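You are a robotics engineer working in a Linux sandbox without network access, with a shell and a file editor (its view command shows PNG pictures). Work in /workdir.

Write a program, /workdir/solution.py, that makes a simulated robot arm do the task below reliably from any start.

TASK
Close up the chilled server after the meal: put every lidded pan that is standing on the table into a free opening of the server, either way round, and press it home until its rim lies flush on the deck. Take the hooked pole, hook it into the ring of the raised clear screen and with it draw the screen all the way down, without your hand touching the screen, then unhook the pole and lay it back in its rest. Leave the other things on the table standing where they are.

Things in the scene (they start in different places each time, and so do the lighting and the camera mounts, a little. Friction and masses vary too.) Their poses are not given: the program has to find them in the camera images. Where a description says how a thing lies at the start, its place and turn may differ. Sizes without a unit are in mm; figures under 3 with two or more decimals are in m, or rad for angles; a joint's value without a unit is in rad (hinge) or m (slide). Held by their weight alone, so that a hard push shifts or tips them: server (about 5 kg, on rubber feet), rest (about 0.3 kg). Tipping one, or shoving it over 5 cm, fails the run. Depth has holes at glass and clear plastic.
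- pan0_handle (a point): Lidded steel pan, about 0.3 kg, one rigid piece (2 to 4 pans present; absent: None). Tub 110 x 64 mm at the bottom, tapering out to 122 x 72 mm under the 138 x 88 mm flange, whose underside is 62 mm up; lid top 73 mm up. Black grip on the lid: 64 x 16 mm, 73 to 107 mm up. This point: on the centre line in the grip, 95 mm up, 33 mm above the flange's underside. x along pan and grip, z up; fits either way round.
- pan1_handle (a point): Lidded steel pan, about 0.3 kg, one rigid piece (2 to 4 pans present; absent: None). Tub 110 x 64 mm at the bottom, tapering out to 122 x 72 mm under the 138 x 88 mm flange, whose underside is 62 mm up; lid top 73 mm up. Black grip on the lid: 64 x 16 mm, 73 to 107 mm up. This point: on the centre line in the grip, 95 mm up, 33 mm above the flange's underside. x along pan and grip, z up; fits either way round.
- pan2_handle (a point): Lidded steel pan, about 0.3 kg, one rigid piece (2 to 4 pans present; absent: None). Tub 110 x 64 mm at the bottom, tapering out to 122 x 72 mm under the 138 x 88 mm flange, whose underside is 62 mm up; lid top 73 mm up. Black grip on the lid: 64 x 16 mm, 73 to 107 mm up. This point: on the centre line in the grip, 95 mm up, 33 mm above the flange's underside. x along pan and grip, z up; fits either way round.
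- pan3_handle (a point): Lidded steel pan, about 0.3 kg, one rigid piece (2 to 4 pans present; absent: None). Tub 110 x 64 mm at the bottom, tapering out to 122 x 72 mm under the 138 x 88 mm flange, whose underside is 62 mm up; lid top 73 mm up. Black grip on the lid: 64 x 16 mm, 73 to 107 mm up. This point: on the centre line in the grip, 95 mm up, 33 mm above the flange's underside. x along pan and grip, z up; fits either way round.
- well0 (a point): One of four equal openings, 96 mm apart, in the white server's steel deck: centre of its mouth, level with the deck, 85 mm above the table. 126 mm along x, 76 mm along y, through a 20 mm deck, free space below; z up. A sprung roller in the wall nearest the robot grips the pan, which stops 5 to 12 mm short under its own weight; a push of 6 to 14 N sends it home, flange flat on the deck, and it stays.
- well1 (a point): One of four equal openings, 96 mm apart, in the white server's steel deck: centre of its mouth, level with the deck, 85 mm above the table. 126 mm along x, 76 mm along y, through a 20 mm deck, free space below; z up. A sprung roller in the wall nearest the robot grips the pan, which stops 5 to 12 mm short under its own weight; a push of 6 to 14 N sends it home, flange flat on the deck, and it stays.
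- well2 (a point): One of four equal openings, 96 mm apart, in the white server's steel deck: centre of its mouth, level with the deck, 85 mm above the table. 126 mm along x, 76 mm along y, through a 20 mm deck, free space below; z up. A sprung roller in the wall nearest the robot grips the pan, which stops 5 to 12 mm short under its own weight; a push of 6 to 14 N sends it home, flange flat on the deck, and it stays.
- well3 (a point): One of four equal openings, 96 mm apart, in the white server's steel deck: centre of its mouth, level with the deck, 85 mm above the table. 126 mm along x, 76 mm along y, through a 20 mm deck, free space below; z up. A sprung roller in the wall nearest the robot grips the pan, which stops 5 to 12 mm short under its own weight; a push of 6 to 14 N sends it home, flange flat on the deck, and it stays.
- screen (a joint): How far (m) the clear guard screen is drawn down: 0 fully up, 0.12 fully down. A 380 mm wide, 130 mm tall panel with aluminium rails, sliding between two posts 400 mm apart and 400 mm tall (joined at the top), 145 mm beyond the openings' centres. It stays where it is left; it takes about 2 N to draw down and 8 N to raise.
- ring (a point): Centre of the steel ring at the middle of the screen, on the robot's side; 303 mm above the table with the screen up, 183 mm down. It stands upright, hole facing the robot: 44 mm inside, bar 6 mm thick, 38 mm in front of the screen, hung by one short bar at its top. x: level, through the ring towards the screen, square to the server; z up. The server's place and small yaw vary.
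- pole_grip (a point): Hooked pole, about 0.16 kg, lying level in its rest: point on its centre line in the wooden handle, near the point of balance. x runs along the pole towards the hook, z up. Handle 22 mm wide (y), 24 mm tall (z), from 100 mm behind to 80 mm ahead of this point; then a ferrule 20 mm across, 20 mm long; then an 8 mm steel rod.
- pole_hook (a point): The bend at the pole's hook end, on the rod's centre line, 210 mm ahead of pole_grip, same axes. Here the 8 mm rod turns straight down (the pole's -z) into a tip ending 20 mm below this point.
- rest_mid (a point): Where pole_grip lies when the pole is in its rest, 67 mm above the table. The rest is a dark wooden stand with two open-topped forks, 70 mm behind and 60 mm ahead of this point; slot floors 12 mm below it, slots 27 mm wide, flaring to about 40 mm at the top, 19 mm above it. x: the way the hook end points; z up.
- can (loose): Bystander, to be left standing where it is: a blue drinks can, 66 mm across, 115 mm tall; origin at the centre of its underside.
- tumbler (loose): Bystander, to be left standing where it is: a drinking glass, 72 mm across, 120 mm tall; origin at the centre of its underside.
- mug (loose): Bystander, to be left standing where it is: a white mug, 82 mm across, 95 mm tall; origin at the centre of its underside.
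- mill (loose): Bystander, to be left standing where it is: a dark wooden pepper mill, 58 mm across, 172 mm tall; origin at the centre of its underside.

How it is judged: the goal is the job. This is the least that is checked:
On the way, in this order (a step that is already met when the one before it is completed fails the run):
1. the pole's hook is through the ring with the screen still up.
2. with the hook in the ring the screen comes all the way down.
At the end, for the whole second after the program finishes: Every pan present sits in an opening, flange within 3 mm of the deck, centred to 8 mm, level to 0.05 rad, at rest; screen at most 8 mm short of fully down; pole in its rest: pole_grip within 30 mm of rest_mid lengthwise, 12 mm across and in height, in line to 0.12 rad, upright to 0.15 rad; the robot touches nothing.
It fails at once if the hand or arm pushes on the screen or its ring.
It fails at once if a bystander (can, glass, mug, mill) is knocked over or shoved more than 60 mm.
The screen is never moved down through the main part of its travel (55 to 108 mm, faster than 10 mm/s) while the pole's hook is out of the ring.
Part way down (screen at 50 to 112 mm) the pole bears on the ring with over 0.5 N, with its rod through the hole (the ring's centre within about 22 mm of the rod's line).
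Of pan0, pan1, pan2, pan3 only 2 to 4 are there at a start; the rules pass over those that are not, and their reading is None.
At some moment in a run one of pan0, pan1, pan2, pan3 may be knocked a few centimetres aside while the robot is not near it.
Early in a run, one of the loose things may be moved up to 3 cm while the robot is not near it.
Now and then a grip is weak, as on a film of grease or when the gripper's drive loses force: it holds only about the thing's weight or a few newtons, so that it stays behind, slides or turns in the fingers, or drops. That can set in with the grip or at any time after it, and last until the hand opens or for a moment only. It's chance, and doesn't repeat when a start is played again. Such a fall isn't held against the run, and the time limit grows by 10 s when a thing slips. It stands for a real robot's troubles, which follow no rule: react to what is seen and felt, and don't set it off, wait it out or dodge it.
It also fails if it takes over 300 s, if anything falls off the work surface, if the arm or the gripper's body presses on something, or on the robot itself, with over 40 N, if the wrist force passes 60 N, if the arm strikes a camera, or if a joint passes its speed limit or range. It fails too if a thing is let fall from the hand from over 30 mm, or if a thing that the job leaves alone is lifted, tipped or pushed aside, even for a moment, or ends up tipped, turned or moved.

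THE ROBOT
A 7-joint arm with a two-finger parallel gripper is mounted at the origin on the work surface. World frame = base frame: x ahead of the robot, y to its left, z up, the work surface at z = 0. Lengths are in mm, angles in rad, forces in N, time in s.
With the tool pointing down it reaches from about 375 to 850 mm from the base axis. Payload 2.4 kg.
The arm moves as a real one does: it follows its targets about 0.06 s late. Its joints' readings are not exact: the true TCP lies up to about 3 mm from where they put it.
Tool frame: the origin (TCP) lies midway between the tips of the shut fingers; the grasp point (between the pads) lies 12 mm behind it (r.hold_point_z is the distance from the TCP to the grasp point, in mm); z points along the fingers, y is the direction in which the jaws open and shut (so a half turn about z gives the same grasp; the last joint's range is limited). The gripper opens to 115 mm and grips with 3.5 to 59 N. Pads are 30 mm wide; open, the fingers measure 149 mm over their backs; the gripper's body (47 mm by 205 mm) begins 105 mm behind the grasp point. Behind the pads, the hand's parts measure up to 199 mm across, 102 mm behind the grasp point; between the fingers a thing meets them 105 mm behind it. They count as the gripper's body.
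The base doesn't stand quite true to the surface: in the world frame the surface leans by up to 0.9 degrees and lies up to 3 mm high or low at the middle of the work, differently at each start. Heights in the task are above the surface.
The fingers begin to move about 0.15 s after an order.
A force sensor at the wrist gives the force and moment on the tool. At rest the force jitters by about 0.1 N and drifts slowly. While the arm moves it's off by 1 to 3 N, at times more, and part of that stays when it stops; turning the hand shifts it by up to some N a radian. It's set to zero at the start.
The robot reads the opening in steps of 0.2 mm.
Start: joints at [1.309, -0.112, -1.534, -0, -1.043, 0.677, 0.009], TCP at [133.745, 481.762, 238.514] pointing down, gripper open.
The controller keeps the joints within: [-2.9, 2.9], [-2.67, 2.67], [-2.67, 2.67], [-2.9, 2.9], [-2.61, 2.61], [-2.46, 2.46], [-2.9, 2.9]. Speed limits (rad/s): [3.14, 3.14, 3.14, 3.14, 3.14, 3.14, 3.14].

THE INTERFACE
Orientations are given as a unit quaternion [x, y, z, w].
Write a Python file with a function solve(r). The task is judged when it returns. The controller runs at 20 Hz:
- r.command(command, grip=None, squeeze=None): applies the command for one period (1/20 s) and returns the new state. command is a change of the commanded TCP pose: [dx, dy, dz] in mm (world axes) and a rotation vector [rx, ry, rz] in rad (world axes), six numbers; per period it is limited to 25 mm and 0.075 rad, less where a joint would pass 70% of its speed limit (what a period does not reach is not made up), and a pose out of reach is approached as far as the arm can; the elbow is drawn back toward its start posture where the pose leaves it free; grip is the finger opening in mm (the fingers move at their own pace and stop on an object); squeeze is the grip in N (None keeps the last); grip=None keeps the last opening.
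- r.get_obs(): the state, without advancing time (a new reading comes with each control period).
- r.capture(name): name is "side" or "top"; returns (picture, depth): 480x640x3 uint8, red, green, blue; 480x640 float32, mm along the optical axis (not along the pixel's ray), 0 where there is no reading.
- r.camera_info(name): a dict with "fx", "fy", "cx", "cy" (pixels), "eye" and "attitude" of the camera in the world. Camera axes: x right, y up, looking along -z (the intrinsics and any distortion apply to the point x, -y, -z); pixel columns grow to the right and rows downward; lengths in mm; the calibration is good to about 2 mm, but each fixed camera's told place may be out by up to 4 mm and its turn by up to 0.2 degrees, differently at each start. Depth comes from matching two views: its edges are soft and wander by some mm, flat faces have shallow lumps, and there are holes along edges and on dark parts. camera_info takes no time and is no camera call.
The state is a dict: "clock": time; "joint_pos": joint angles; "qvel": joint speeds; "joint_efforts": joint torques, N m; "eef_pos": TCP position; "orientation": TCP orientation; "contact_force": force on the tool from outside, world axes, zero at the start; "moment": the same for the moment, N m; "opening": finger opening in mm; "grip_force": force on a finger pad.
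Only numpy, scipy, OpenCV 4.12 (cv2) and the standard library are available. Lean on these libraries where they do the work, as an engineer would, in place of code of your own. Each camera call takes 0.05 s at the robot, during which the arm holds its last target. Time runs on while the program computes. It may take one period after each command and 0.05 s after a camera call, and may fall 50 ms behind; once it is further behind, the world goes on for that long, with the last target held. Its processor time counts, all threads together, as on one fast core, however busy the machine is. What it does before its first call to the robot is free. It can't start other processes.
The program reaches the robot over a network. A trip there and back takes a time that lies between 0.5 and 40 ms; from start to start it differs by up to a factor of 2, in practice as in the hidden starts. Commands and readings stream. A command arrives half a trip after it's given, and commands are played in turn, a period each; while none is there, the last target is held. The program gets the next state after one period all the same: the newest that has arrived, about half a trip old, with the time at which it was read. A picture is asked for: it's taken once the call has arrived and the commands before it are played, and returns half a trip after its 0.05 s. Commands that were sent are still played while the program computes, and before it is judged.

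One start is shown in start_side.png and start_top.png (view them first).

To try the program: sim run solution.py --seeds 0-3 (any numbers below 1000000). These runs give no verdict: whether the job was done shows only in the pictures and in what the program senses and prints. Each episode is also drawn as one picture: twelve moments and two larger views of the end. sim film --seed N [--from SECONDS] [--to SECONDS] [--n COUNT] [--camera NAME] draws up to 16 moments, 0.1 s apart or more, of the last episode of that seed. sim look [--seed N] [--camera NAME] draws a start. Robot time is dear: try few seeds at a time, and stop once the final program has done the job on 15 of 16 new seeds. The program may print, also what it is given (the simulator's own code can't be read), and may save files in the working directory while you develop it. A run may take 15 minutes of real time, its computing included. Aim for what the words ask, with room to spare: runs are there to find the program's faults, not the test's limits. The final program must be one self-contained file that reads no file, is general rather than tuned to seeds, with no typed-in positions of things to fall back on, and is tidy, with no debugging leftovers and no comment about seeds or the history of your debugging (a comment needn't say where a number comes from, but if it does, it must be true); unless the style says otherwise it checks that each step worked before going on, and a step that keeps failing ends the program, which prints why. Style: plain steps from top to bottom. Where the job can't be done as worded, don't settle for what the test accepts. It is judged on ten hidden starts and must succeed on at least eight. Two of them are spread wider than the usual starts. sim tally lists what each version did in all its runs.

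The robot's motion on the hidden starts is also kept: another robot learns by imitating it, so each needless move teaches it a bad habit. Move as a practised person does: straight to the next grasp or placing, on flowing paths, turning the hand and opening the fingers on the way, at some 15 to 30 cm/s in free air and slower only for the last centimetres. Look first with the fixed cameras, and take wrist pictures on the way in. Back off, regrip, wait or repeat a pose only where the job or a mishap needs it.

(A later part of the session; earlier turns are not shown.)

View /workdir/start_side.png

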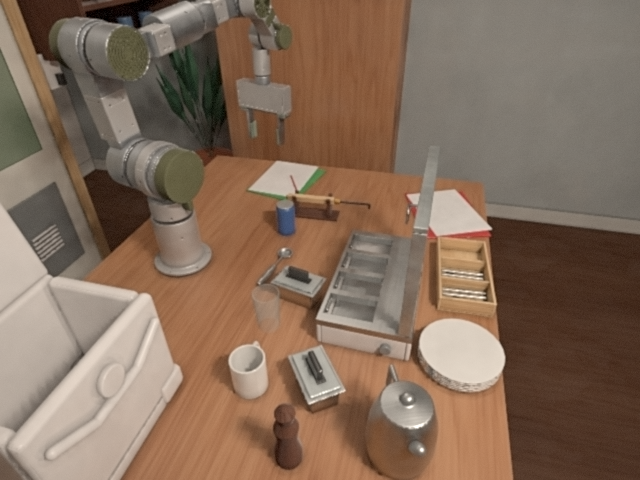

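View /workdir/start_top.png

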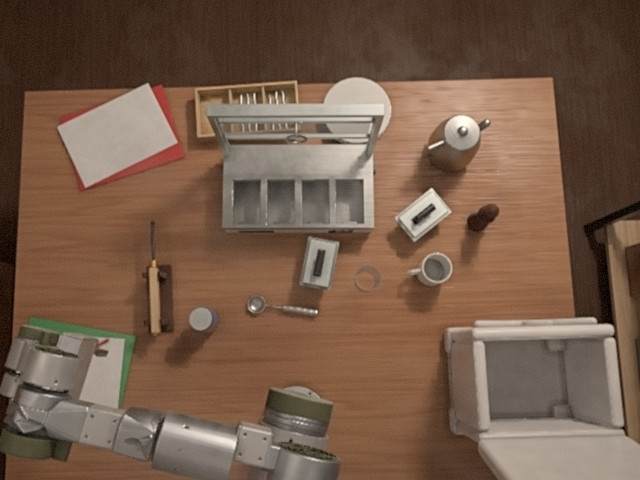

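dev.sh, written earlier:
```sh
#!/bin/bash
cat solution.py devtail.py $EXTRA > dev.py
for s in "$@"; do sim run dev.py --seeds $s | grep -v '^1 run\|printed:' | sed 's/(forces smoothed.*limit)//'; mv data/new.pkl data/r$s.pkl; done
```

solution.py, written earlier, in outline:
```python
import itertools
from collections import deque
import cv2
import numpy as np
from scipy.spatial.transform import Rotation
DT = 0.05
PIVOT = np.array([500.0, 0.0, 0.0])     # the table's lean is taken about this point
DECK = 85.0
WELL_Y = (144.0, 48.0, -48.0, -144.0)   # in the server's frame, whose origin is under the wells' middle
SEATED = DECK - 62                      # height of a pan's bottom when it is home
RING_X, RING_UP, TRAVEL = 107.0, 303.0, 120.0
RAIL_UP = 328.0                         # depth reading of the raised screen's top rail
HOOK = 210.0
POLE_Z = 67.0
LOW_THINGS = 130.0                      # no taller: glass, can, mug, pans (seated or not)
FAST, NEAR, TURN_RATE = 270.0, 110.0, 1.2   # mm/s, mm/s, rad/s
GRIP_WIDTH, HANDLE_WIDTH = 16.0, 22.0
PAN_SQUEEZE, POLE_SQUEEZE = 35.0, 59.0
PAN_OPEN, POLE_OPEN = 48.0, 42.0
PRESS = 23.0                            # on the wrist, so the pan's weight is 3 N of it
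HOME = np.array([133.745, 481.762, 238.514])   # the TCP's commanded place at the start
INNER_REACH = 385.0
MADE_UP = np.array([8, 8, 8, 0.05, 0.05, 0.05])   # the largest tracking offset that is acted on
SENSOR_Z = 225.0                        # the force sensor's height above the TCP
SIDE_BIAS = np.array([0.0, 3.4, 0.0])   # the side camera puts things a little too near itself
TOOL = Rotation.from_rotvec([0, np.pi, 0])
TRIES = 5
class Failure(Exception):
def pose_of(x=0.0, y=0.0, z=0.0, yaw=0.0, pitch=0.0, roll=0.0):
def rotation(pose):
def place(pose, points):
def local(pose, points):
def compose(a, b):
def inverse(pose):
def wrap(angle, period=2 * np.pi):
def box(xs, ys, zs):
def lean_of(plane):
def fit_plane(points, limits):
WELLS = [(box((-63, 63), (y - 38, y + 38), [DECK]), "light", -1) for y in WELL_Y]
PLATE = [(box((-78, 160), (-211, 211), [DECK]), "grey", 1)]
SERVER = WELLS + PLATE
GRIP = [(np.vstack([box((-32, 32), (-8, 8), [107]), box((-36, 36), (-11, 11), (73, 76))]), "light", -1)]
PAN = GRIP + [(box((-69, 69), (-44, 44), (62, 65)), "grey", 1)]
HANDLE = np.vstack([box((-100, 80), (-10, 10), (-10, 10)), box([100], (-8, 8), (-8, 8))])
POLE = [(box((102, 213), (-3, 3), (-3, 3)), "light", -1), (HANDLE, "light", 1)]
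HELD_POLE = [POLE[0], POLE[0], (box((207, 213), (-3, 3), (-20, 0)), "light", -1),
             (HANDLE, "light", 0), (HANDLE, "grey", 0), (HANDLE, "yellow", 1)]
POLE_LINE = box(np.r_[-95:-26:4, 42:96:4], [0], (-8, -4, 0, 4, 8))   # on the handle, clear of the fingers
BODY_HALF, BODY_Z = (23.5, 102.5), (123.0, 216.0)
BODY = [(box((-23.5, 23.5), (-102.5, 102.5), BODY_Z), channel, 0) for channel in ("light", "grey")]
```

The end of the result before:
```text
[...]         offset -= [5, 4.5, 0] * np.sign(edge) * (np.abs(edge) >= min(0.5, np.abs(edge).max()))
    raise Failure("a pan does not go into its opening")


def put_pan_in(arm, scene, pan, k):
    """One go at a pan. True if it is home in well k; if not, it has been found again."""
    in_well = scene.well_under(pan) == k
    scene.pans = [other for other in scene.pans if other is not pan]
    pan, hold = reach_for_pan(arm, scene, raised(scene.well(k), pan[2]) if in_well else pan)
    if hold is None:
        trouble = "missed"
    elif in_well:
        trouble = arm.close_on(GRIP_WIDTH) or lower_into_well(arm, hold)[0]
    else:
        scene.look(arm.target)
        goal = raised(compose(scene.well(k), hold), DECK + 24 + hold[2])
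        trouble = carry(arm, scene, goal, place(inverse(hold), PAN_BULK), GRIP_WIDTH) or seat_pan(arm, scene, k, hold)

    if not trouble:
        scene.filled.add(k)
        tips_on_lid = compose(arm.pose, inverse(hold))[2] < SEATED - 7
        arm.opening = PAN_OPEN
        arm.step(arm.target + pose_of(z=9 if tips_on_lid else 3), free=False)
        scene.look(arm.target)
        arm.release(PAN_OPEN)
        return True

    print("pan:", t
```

```bash
cd /workdir && sim film --seed 103 --from 29.5 --to 39 --n 16 --camera top; sim film --seed 109 --from 0 --to 36 --n 2 --camera top; sim film --help; cat devtail.py; python3 -c "
import cv2,glob
for f in glob.glob('pics/part_*_109.png'):print(f,cv2.imread(f).shape)"
```

```text
picture: /workdir/pics/part_1_103.png
picture: /workdir/pics/part_2_109.png
usage: sim film [-h] [--seed SEED] [--from START] [--to STOP] [--n N]
                [--camera CAMERA]

options:
  -h, --help       show this help message and exit
  --seed SEED
  --from START
  --to STOP
  --n N
  --camera CAMERA

# ---- development harness
import pickle, os, sys, traceback, builtins, time
_solve = solve
def solve(r):
    LOG=[];PICS=[];G=globals()
    class W:
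        hold_point_z=r.hold_point_z
        def get_obs(s): return r.get_obs()
        def camera_info(s,n): return r.camera_info(n)
        def capture(s,n):
            x=r.capture(n);PICS.append((n,x,r.get_obs(),sys._getframe(2).f_code.co_name));return x
        def command(s,c,grip=None,squeeze=None):
            if 'FAULT' in G: grip,squeeze=G['FAULT'](r,grip,squeeze,sys._getframe(1))
            o=r.command(c,grip=grip,squeeze=squeeze);f=sys._getframe(1);a=f.f_locals['self'];nm=[]
            while f and f.f_code.co_name!='solve': nm.append(f.f_code.co_name);f=f.f_back
            LOG.append(dict(o,target=a.target,pose=a.pose,tag=[n for n in nm if n not in('step','move','w')][0] if len(nm)>2 else 'end',sq=squeeze,grip=grip));return o
    np.set_printoptions(precision=2,suppress=True,linewidth=200)
    def pr(*a): builtins.print('%.1f'%r.get_obs()['clock'],*a)
    G['print']=pr
    def wrapf(n,show):
        f=G[n]
        def w(*a,**k):
            x=f(*a,**k);t=show(x,*a)
            if t is not None: pr(n,t)
            return x
        G[n]=w
    S={}
    wrapf('lower_into_well',lambda x,arm,hold:(x[0] and x,(compose(arm.pose,inverse(hold))[:3]-min((S['s'].well(k)[:3] for k in range(4)),key=lambda w:np.linalg.norm(w-arm.pose[:3]))).round(1)))
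    wrapf('pole_in_hand',lambda x,*a:x[[0,2,4]])
    wrapf('pull_down',lambda x,arm,sc,h,z:(x and round(x-165,1),'drop before %.1f'%sc.drop()))
    wrapf('next_pan',lambda x,sc,h:S.update(s=sc))
    cs=Scene.check_server
    def c2(s):
        a=s.server;cs(s)
        if s.server is not a: pr('SERVER MOVED',s.server-a)
    Scene.check_server=c2
    up=Scene.update
    def u2(s,h):
        a=s.pole;up(s,h)
        if s.pole is not a: pr('POLE MOVED',s.pole-a)
    Scene.update=u2
    try: _solve(W())
    except Exception: traceback.print_exc(file=sys.stdout)
    sc=S['s'];pr('final',[np.r_[local(sc.well(k),p[:3])].round(1) for p in find_pans(sc.top) for k in [sc.well_under(p)] if k is not None],'drop',sc.drops[-1:])
    weak=[l for a,l in zip(LOG,LOG[1:]) if l['grip']==0 and l['grip_force']<.85*l['sq']<a['grip_force']]
    pr('weak onsets',[(round(l['clock'],1),l['tag']) for l in weak])
    pickle.dump((LOG,PICS,{n:r.camera_info(n) for n in('top','side')}),open('/workdir/data/new.pkl','wb'))
pics/part_2_109.png (450, 1200, 3)
```

View /workdir/pics/part_1_103.png

```bash
cd /workdir && python3 - <<'E'
import subprocess,cv2,numpy as np
out=[]
for s in range(100,116):
    p=subprocess.run(f'sim film --seed {s} --from 0 --to 60 --n 2 --camera top',shell=True,capture_output=True,text=True).stdout.split()[-1]
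    im=cv2.imread(p).astype(int);a,b=im[:,:600],im[:,600:]
    cv2.imwrite(f'pics/se_{s}.png',im.astype(np.uint8))
    out.append(np.clip(128+2*(b-a),0,255).astype(np.uint8)[50:380,130:530])
cv2.imwrite('pics/diff.png',np.vstack([np.hstack(out[i:i+4]) for i in range(0,16,4)]))
E
```

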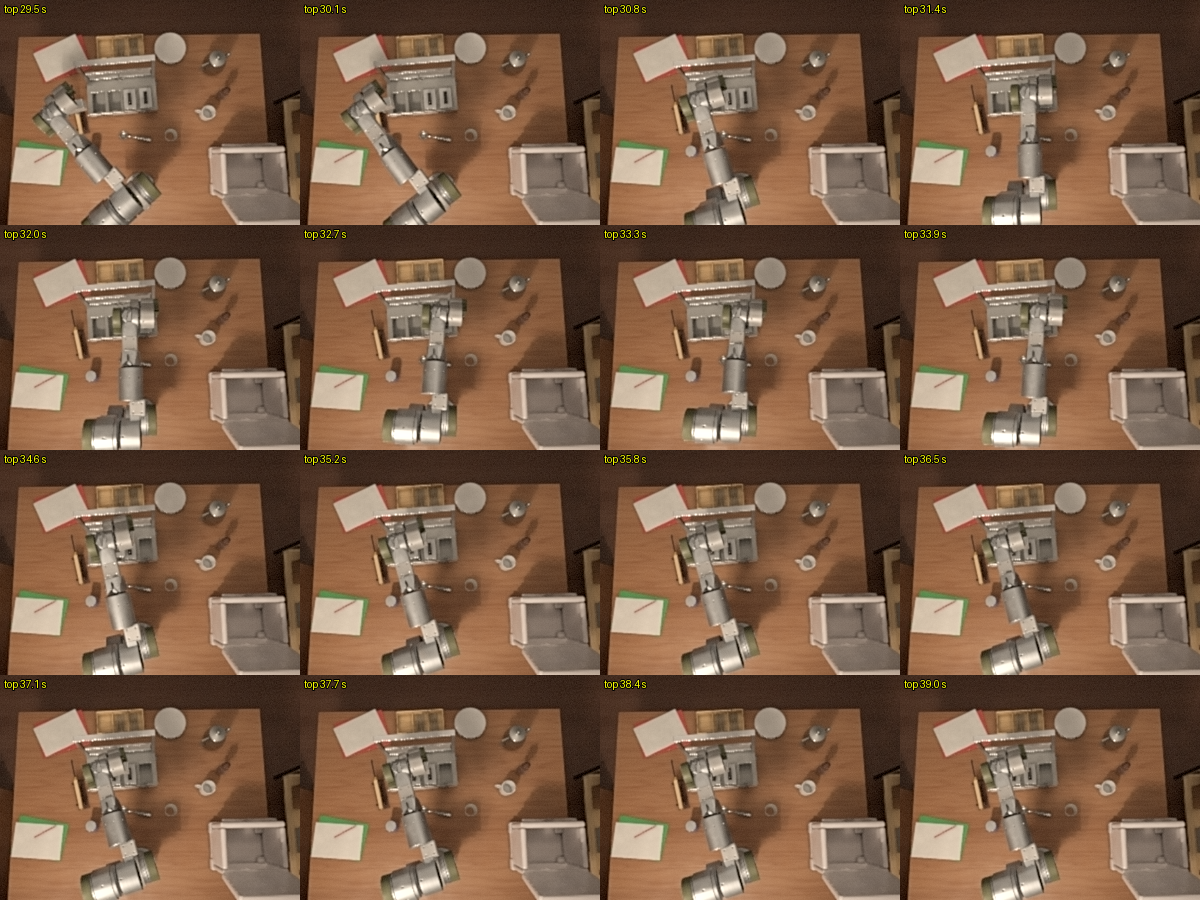

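```bash
cd /workdir && ./dev.sh 103; cat last.py; cat pv.py | head -30; sed -n 88,242p solution.py
```

View /workdir/pics/diff.png

```text
seed 103: ran (40.51 s, 0.64 s of it while the program computed)
  peaks : {'wrist_N': 26.36, 'joint_speed': 0.28}
    7.6 lower_into_well (None, array([ 4.1, -0.4,  2.1]))
    15.2 lower_into_well (None, array([ 5. , -0.3, -1.3]))
    20.7 pole_in_hand [-14.5   16.     0.02]
    24.3 pull_down (np.float64(-2.2), 'drop before 21.0')
    32.7 a pan has been moved
    38.0 lower_into_well (None, array([ 4.3, -0.1, -1.5]))
    39.2 done: 3 pans home, screen down, pole in its rest
    39.2 final [array([ 2.2,  2.4, -0.2])] drop [np.float32(119.47815)]
    39.2 weak onsets []
seed 103 drawn, picture: /workdir/pics/film_94_103.png
from util import *
import sys
o=[]
for s in sys.argv[1:]:
    L,P,I=pickle.load(open(f'data/r{s}.pkl','rb'));T=[p for p in P if p[0]=='top']
    o.append(np.hstack([cv2.resize(p[1][0][90:350,130:480,::-1],None,fx=1.7,fy=1.7,interpolation=2) for p in (T[0],T[-2],T[-1])]))
cv2.imwrite('pics/v.png',np.vstack(o))
from t2 import *
import sys
from solution import Scene,to_table
class Rep:
    def __init__(s,P,I): s.P=P;s.I=I;s.cur={}
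    def camera_info(s,n): return s.I[n]
    def capture(s,n): return s.cur.get(n) or [p for p in s.P if p[0]==n][0][1]
    def get_obs(s): return s.P[1][2]
def each(seeds):
  for sd in seeds:
    L,P,I=pickle.load(open(f'data/r{sd}.pkl','rb'));r=Rep(P,I);sc=Scene(r)
    for n,x,o,who in P:
        if who=='pole_in_hand':
            r.cur['side']=x;yield sd,sc,o,x
if __name__=='__main__':
  out=[]
  for sd,sc,o,x in each(sys.argv[1:]):
    side=sc.side;h=to_table(o,sc.lean,sc.shift);held=pole_in_hand(side,h,POLE_HOLD);hs,_=find_hand(side,h)
    a,b=np.meshgrid(np.arange(-130,270,1/1.5),np.arange(230,-70,-1/1.5))
    im=cv2.remap(x[0],side.pixels(place(hs,np.stack([a,0*a,b],-1))).astype('f4'),None,cv2.INTER_CUBIC)[...,::-1].copy()
    for q in place(held,[[-100,0,0],[0,0,0],[80,0,0],[100,0,0],[150,0,0],[210,0,0],[210,0,-20]]): cv2.circle(im,(int((q[0]+130)*1.5),int((230-q[2])*1.5)),2,(0,255,0),-1)
    cv2.putText(im,'%s %.1f'%(sd,o['clock']),(5,20),0,.6,(0,0,255),2);out.append(im);print(sd,(hs-h)[:3],held[[0,2]],'%.3f'%held[4])
  out+=[0*im]*(-len(out)%3)
  cv2.imwrite('pics/v.png',np.vstack([np.hstack(out[i:i+3]) for i in range(0,len(out),3)]))
        plane = np.linalg.lstsq(rows[keep], points[keep, 2], rcond=None)[0]
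        keep = np.abs(rows @ plane - points[:, 2]) < limit
    return plane, keep


# Outlines: (corners of a convex part, image channel, sign of its step from outside to inside).
WELLS = [(box((-63, 63), (y - 38, y + 38), [DECK]), "light", -1) for y in WELL_Y]
PLATE = [(box((-78, 160), (-211, 211), [DECK]), "grey", 1)]
SERVER = WELLS + PLATE
GRIP = [(np.vstack([box((-32, 32), (-8, 8), [107]), box((-36, 36), (-11, 11), (73, 76))]), "light", -1)]
PAN = GRIP + [(box((-69, 69), (-44, 44), (62, 65)), "grey", 1)]
HANDLE = np.vstack([box((-100, 80), (-10, 10), (-10, 10)), box([100], (-8, 8), (-8, 8))])
POLE = [(box((102, 213), (-3, 3), (-3, 3)), "light", -1), (HANDLE, "light", 1)]
HELD_POLE = [POLE[0], POLE[0], (box((207, 213), (-3, 3), (-20, 0)), "light", -1),
             (HANDLE, "light", 0), (HANDLE, "grey", 0), (HANDLE, "yellow", 1)]
POLE_LINE = box(np.r_[-95:-26:4, 42:96:4], [0], (-8, -4, 0, 4, 8))   # on the handle, clear of the fingers
BODY_HALF, BODY_Z = (23.5, 102.5), (123.0, 216.0)
BODY = [(box((-23.5, 23.5), (-102.5, 102.5), BODY_Z), channel, 0) for channel in ("light", "grey")]
LID = np.vstack([box(np.linspace(-50, 50, 11), (-27, -22, 22, 27), [73]), box((-50, 50), (-10, 0, 10), [73])])

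# Bulk, as boxes: the hand's parts in its own frame, and the two kinds of load in theirs.
HAND_BULK = [box((-16, 16), (-48, 48), (0, 114)), box((-24, 24), (-103, 103), (114, 216)),
             box((-40, 40), (-40, 40), (216, 320))]
PAN_BULK = box((-69, 69), (-44, 44), (0, 107))
POLE_BULK = box((-105, 214), (-11, 11), (-20, 12))


# ---------------------------------------------------------------- seeing

class Camera:
    """A fixed camera, levelled against the table that it sees."""

    def __init__(self, r, name):
        self.r, self.name = r, name
        info = r.camera_info(name)
        self.focal = np.array([info["fx"], info["fy"]])
        self.centre = np.array([info["cx"], info["cy"]])
        self.eye = np.array(info["eye"], float)
        self.axes = Rotation.from_quat(info["attitude"]).as_matrix() * [1, -1, -1]
        self.shoot()
        cloud = self.cloud(3) - PIVOT
        self.plane, _ = fit_plane(cloud[(np.abs(cloud) < [330, 520, 25]).all(1)], (12, 8, 7, 7))
        lean = lean_of(self.plane).as_matrix()
        self.eye = lean.T @ (self.eye - PIVOT - [0, 0, self.plane[2]]) + PIVOT
        self.axes = lean.T @ self.axes
        v, u = np.mgrid[:480, :640]
        self.rise = self.rays(np.dstack([u, v]))[..., 2].astype(np.float32)

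    def shoot(self):
        picture, depth = self.r.capture(self.name)
        self.depth = np.where(depth > 0, depth, np.float32(np.nan))
        self.nearest = cv2.erode(np.where(depth > 0, depth, np.float32(1e4)), np.ones((5, 5), np.uint8))
        red, green, blue = cv2.split(cv2.log(cv2.GaussianBlur(picture.astype(np.float32), (0, 0), 0.7) + 8))
        self.channels = {"light": (red + green + blue) / 3, "grey": blue - red, "yellow": 2 * (2 * green - red - blue)}

    def rays(self, pixels):
        return ((pixels - self.centre) / self.focal) @ self.axes[:, :2].T + self.axes[:, 2]

    def pixels(self, points):
        p = (points - self.eye) @ self.axes
        return p[..., :2] / p[..., 2:] * self.focal + self.centre

    def heights(self):
        return self.rise * self.depth + np.float32(self.eye[2])

    def cloud(self, stride):
        v, u = np.nonzero(self.depth[::stride, ::stride] > 0)
        return self.eye + self.rays(stride * np.c_[u, v]) * self.depth[stride * v, stride * u, None]

    def read(self, image, pixels):
        rows = pixels.reshape(-1, pixels.shape[-2], 2).astype(np.float32)
        values = cv2.remap(image, rows, None, cv2.INTER_LINEAR, borderMode=cv2.BORDER_REPLICATE)
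        return values.reshape(pixels.shape[:-1])

    def surface(self, points):
        """What the camera measures along its rays through these points, holes left out."""
        pixels = self.pixels(points)
        seen = self.eye + self.rays(pixels) * self.read(self.depth, pixels)[:, None]
        return seen[np.isfinite(seen[:, 0])]

    def outline(self, pose, corners):
        """Points of a convex part's silhouette that nothing hides, and their inward image normals."""
        pixels = self.pixels(place(pose, corners))
        hull = cv2.convexHull(pixels.astype(np.float32), returnPoints=False).ravel()
        points, normals = [], []
        for i, j in zip(hull, np.roll(hull, -1)):
            du, dv = pixels[j] - pixels[i]
            length = max(np.hypot(du, dv), 1e-3)
            count = max(int(length / 2 + 0.5), 1)
            points.append(corners[i] + (np.arange(count)[:, None] + 0.5) / count * (corners[j] - corners[i]))
            normals.append(np.tile([-dv / length, du / length], (count, 1)))
        points, normals = np.vstack(points), np.vstack(normals)
        clear = ~self.hidden(place(pose, points))
        return points[clear], normals[clear]

    def hidden(self, points):
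        return self.read(self.nearest, self.pixels(points)) < (points - self.eye) @ self.axes[:, 2] - 130

    def meets(self, points):
        """Whether the depth picture shows a surface at each of these points."""
        return np.abs(self.read(self.depth, self.pixels(points)) - (points - self.eye) @ self.axes[:, 2] - 5) < 22

    def fit(self, pose, parts, reach=8.0, swing=None, directions=np.eye(3)[:2], angle=3):
        """Slide a model along two directions (up to `reach`) and vary one of its angles (up to
        `swing`) until it lies on the image's edges. Returns the pose and the edges' mean strength."""
        edges = [(*self.outline(pose, corners), channel, sign) for corners, channel, sign in parts]
        edges = [edge for edge in edges if len(edge[0])]
        count = sum(len(edge[0]) for edge in edges)
        if count < 15:
            return pose, 0.0
        size = max(np.abs(edge[0][:, :2]).max() for edge in edges)
        step = min(max(reach / 3, 0.3), 4.0)
        span = int(np.ceil(reach / step))
        spin = span if swing is None else int(np.ceil(swing * size / step))
        while step > 0.2:
            ticks = np.arange(-span, span + 1) * step
            shifts = box(ticks, ticks, [0])[:, :2] @ directions
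            poses = np.tile(pose, (2 * spin + 1, 1))
            poses[:, angle] += np.arange(-spin, spin + 1) * step / size
            turns = rotation(poses).as_matrix().transpose(0, 2, 1)
            stride = 1 + min(count * len(shifts) * len(poses) // 250000, count // 60)
            score = 0
            for points, normals, channel, sign in edges:
                points, normals, image = points[::stride], 0.8 * normals[::stride], self.channels[channel]
                pixels = self.pixels((points @ turns + pose[:3])[:, None] + shifts[None, :, None])
                jump = self.read(image, pixels + normals) - self.read(image, pixels - normals)
                score = score + np.tanh((sign * jump if sign else np.abs(jump)) / 0.3).sum(-1)
            i, j = np.unravel_index(score.argmax(), score.shape)
            pose = poses[i] + np.r_[shifts[j], 0, 0, 0]
            step, span, spin = step * 0.6, min(span, 1), min(spin, 1)
        return pose, score.max() / count

    def follow(self, pose, parts, reach, swing, slack, gain):
        """The same pose, or a new one if the model fits clearly better more than `slack` away."""
        found, _ = self.fit(pose, parts, reach, swing)
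        found, score = self.fit(found, parts, 3)
        moved = np.linalg.norm(found[:2] - pose[:2]) > slack or abs(found[3] - pose[3]) > 0.2
        return found if moved and score > self.fit(pose, parts, slack / 2)[1] + gain else pose

    def match(self, mask, z, template, yaws, cell=5.0):
        """Best place and yaw for a template in the plan view of an image mask at height z."""
        x, y = np.arange(200, 900, cell), np.arange(-700, 700, cell)
        plan = self.read(mask.astype(np.float32), self.pixels(box(x, y, [z]).reshape(len(x), len(y), 3)))
        ticks = np.arange(-250, 251, cell)
        cells = box(ticks, ticks, [0]).reshape(len(ticks), len(ticks), 3)
        found = []
        for yaw in yaws:
            at = local(pose_of(yaw=yaw), cells)
            weights = template(at[..., 0], at[..., 1])
            weights /= np.where(weights > 0, weights[weights > 0].sum(), -weights[weights < 0].sum())
            score = cv2.filter2D(plan, -1, weights, borderType=cv2.BORDER_CONSTANT)
            i, j = np.unravel_index(score.argmax(), score.shape)
            found.append((pose_of(x[i], y[j], 0, yaw), score[i, j]))
        return max(found, key=lambda item: item[1])
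```

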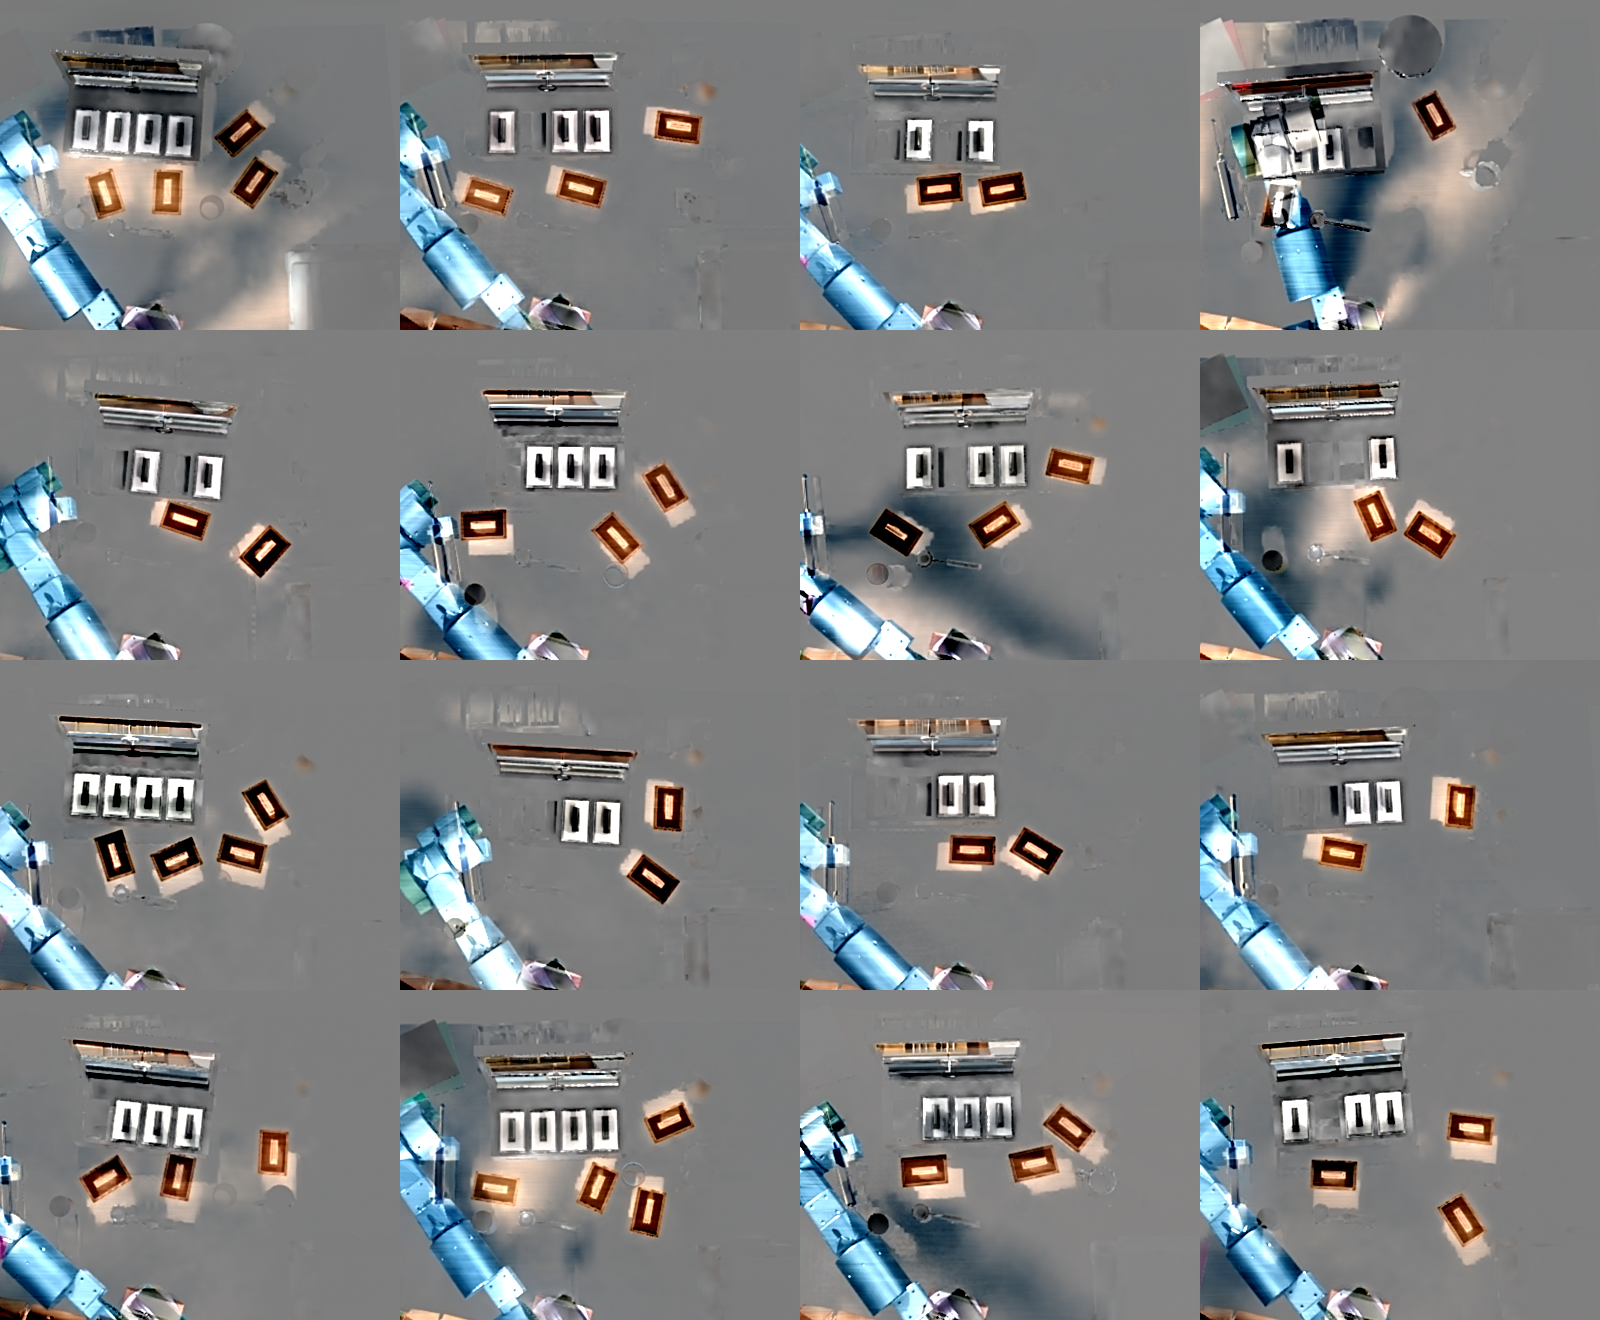

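```bash
cd /workdir && cat > d103.py <<'E'
from pv import *
import solution as S
sd=sys.argv[1]
L,P,I=pickle.load(open(f'data/r{sd}.pkl','rb'));r=Rep(P,I);sc=Scene(r)
print(sc.server,sc.pans)
sc.filled={2,3}
for n,x,o,who in P:
    if n=='top' and o['clock']>16:
        r.cur['top']=x;sc.top.shoot()
        print(o['clock'],who,[np.r_[local(sc.server,p[:3]),p[3:]].round(2) for p in S.find_pans(sc.top)])
        if 28<o['clock']<31: cv2.imwrite('pics/v.png',np.hstack([cv2.resize(x[0][90:250,170:400,::-1],None,fx=3,fy=3),cv2.resize(cv2.applyColorMap(np.nan_to_num(np.clip((sc.top.heights()-60)*3,0,255)).astype('u1'),cv2.COLORMAP_JET)[90:250,170:400],None,fx=3,fy=3,interpolation=0)]))
E
python3 d103.py 103
python3 - <<'E'
import cv2,numpy as np
o=[]
for s,(x,y) in {105:(345,296),113:(364,234),114:(428,240),100:(425,243)}.items():
    im=cv2.imread(f'pics/se_{s}.png');a,b=[cv2.resize(im[y-40:y+40,k+x-40:k+x+40],None,fx=5,fy=5,interpolation=2) for k in (0,600)]
    for q in (a,b): q[::50]=q[::50]//2;q[:,::50]=q[:,::50]//2
    o.append(np.vstack([a,b]))
cv2.imwrite('pics/w.png',np.hstack(o))
E
```

View /workdir/pics/v.png

View /workdir/pics/w.png

```text
[528.1 110.6   0.    0.1   0.    0. ] [array([ 638.4, -255.5,    0. ,   -2.7,    0. ,    0. ]), array([366.7, 221.2,   0. ,   3. ,   0. ,   0. ])]
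24.425 look [array([   0. , -140.2,   22.4,   -3. ,    0. ,    0. ])]
30.625 look [array([  -1.1, -140.9,   24.8,   -3.1,    0. ,    0. ]), array([  1.5, -45.9,  23.3,  -3.1,   0. ,   0. ]), array([-14.6, -91.6,  22. ,  -3. ,   0. ,   0. ])]
34.225 look []
36.35 seat_pan [array([  2.9, -45.6,  22.2,  -3.1,   0. ,   0. ])]
38.1833 look [array([  2.2, -45.6,  22.9,   3.2,   0. ,   0. ]), array([ 6.4,  1.7, 29. , -3.1,  0.4, -0. ])]
```

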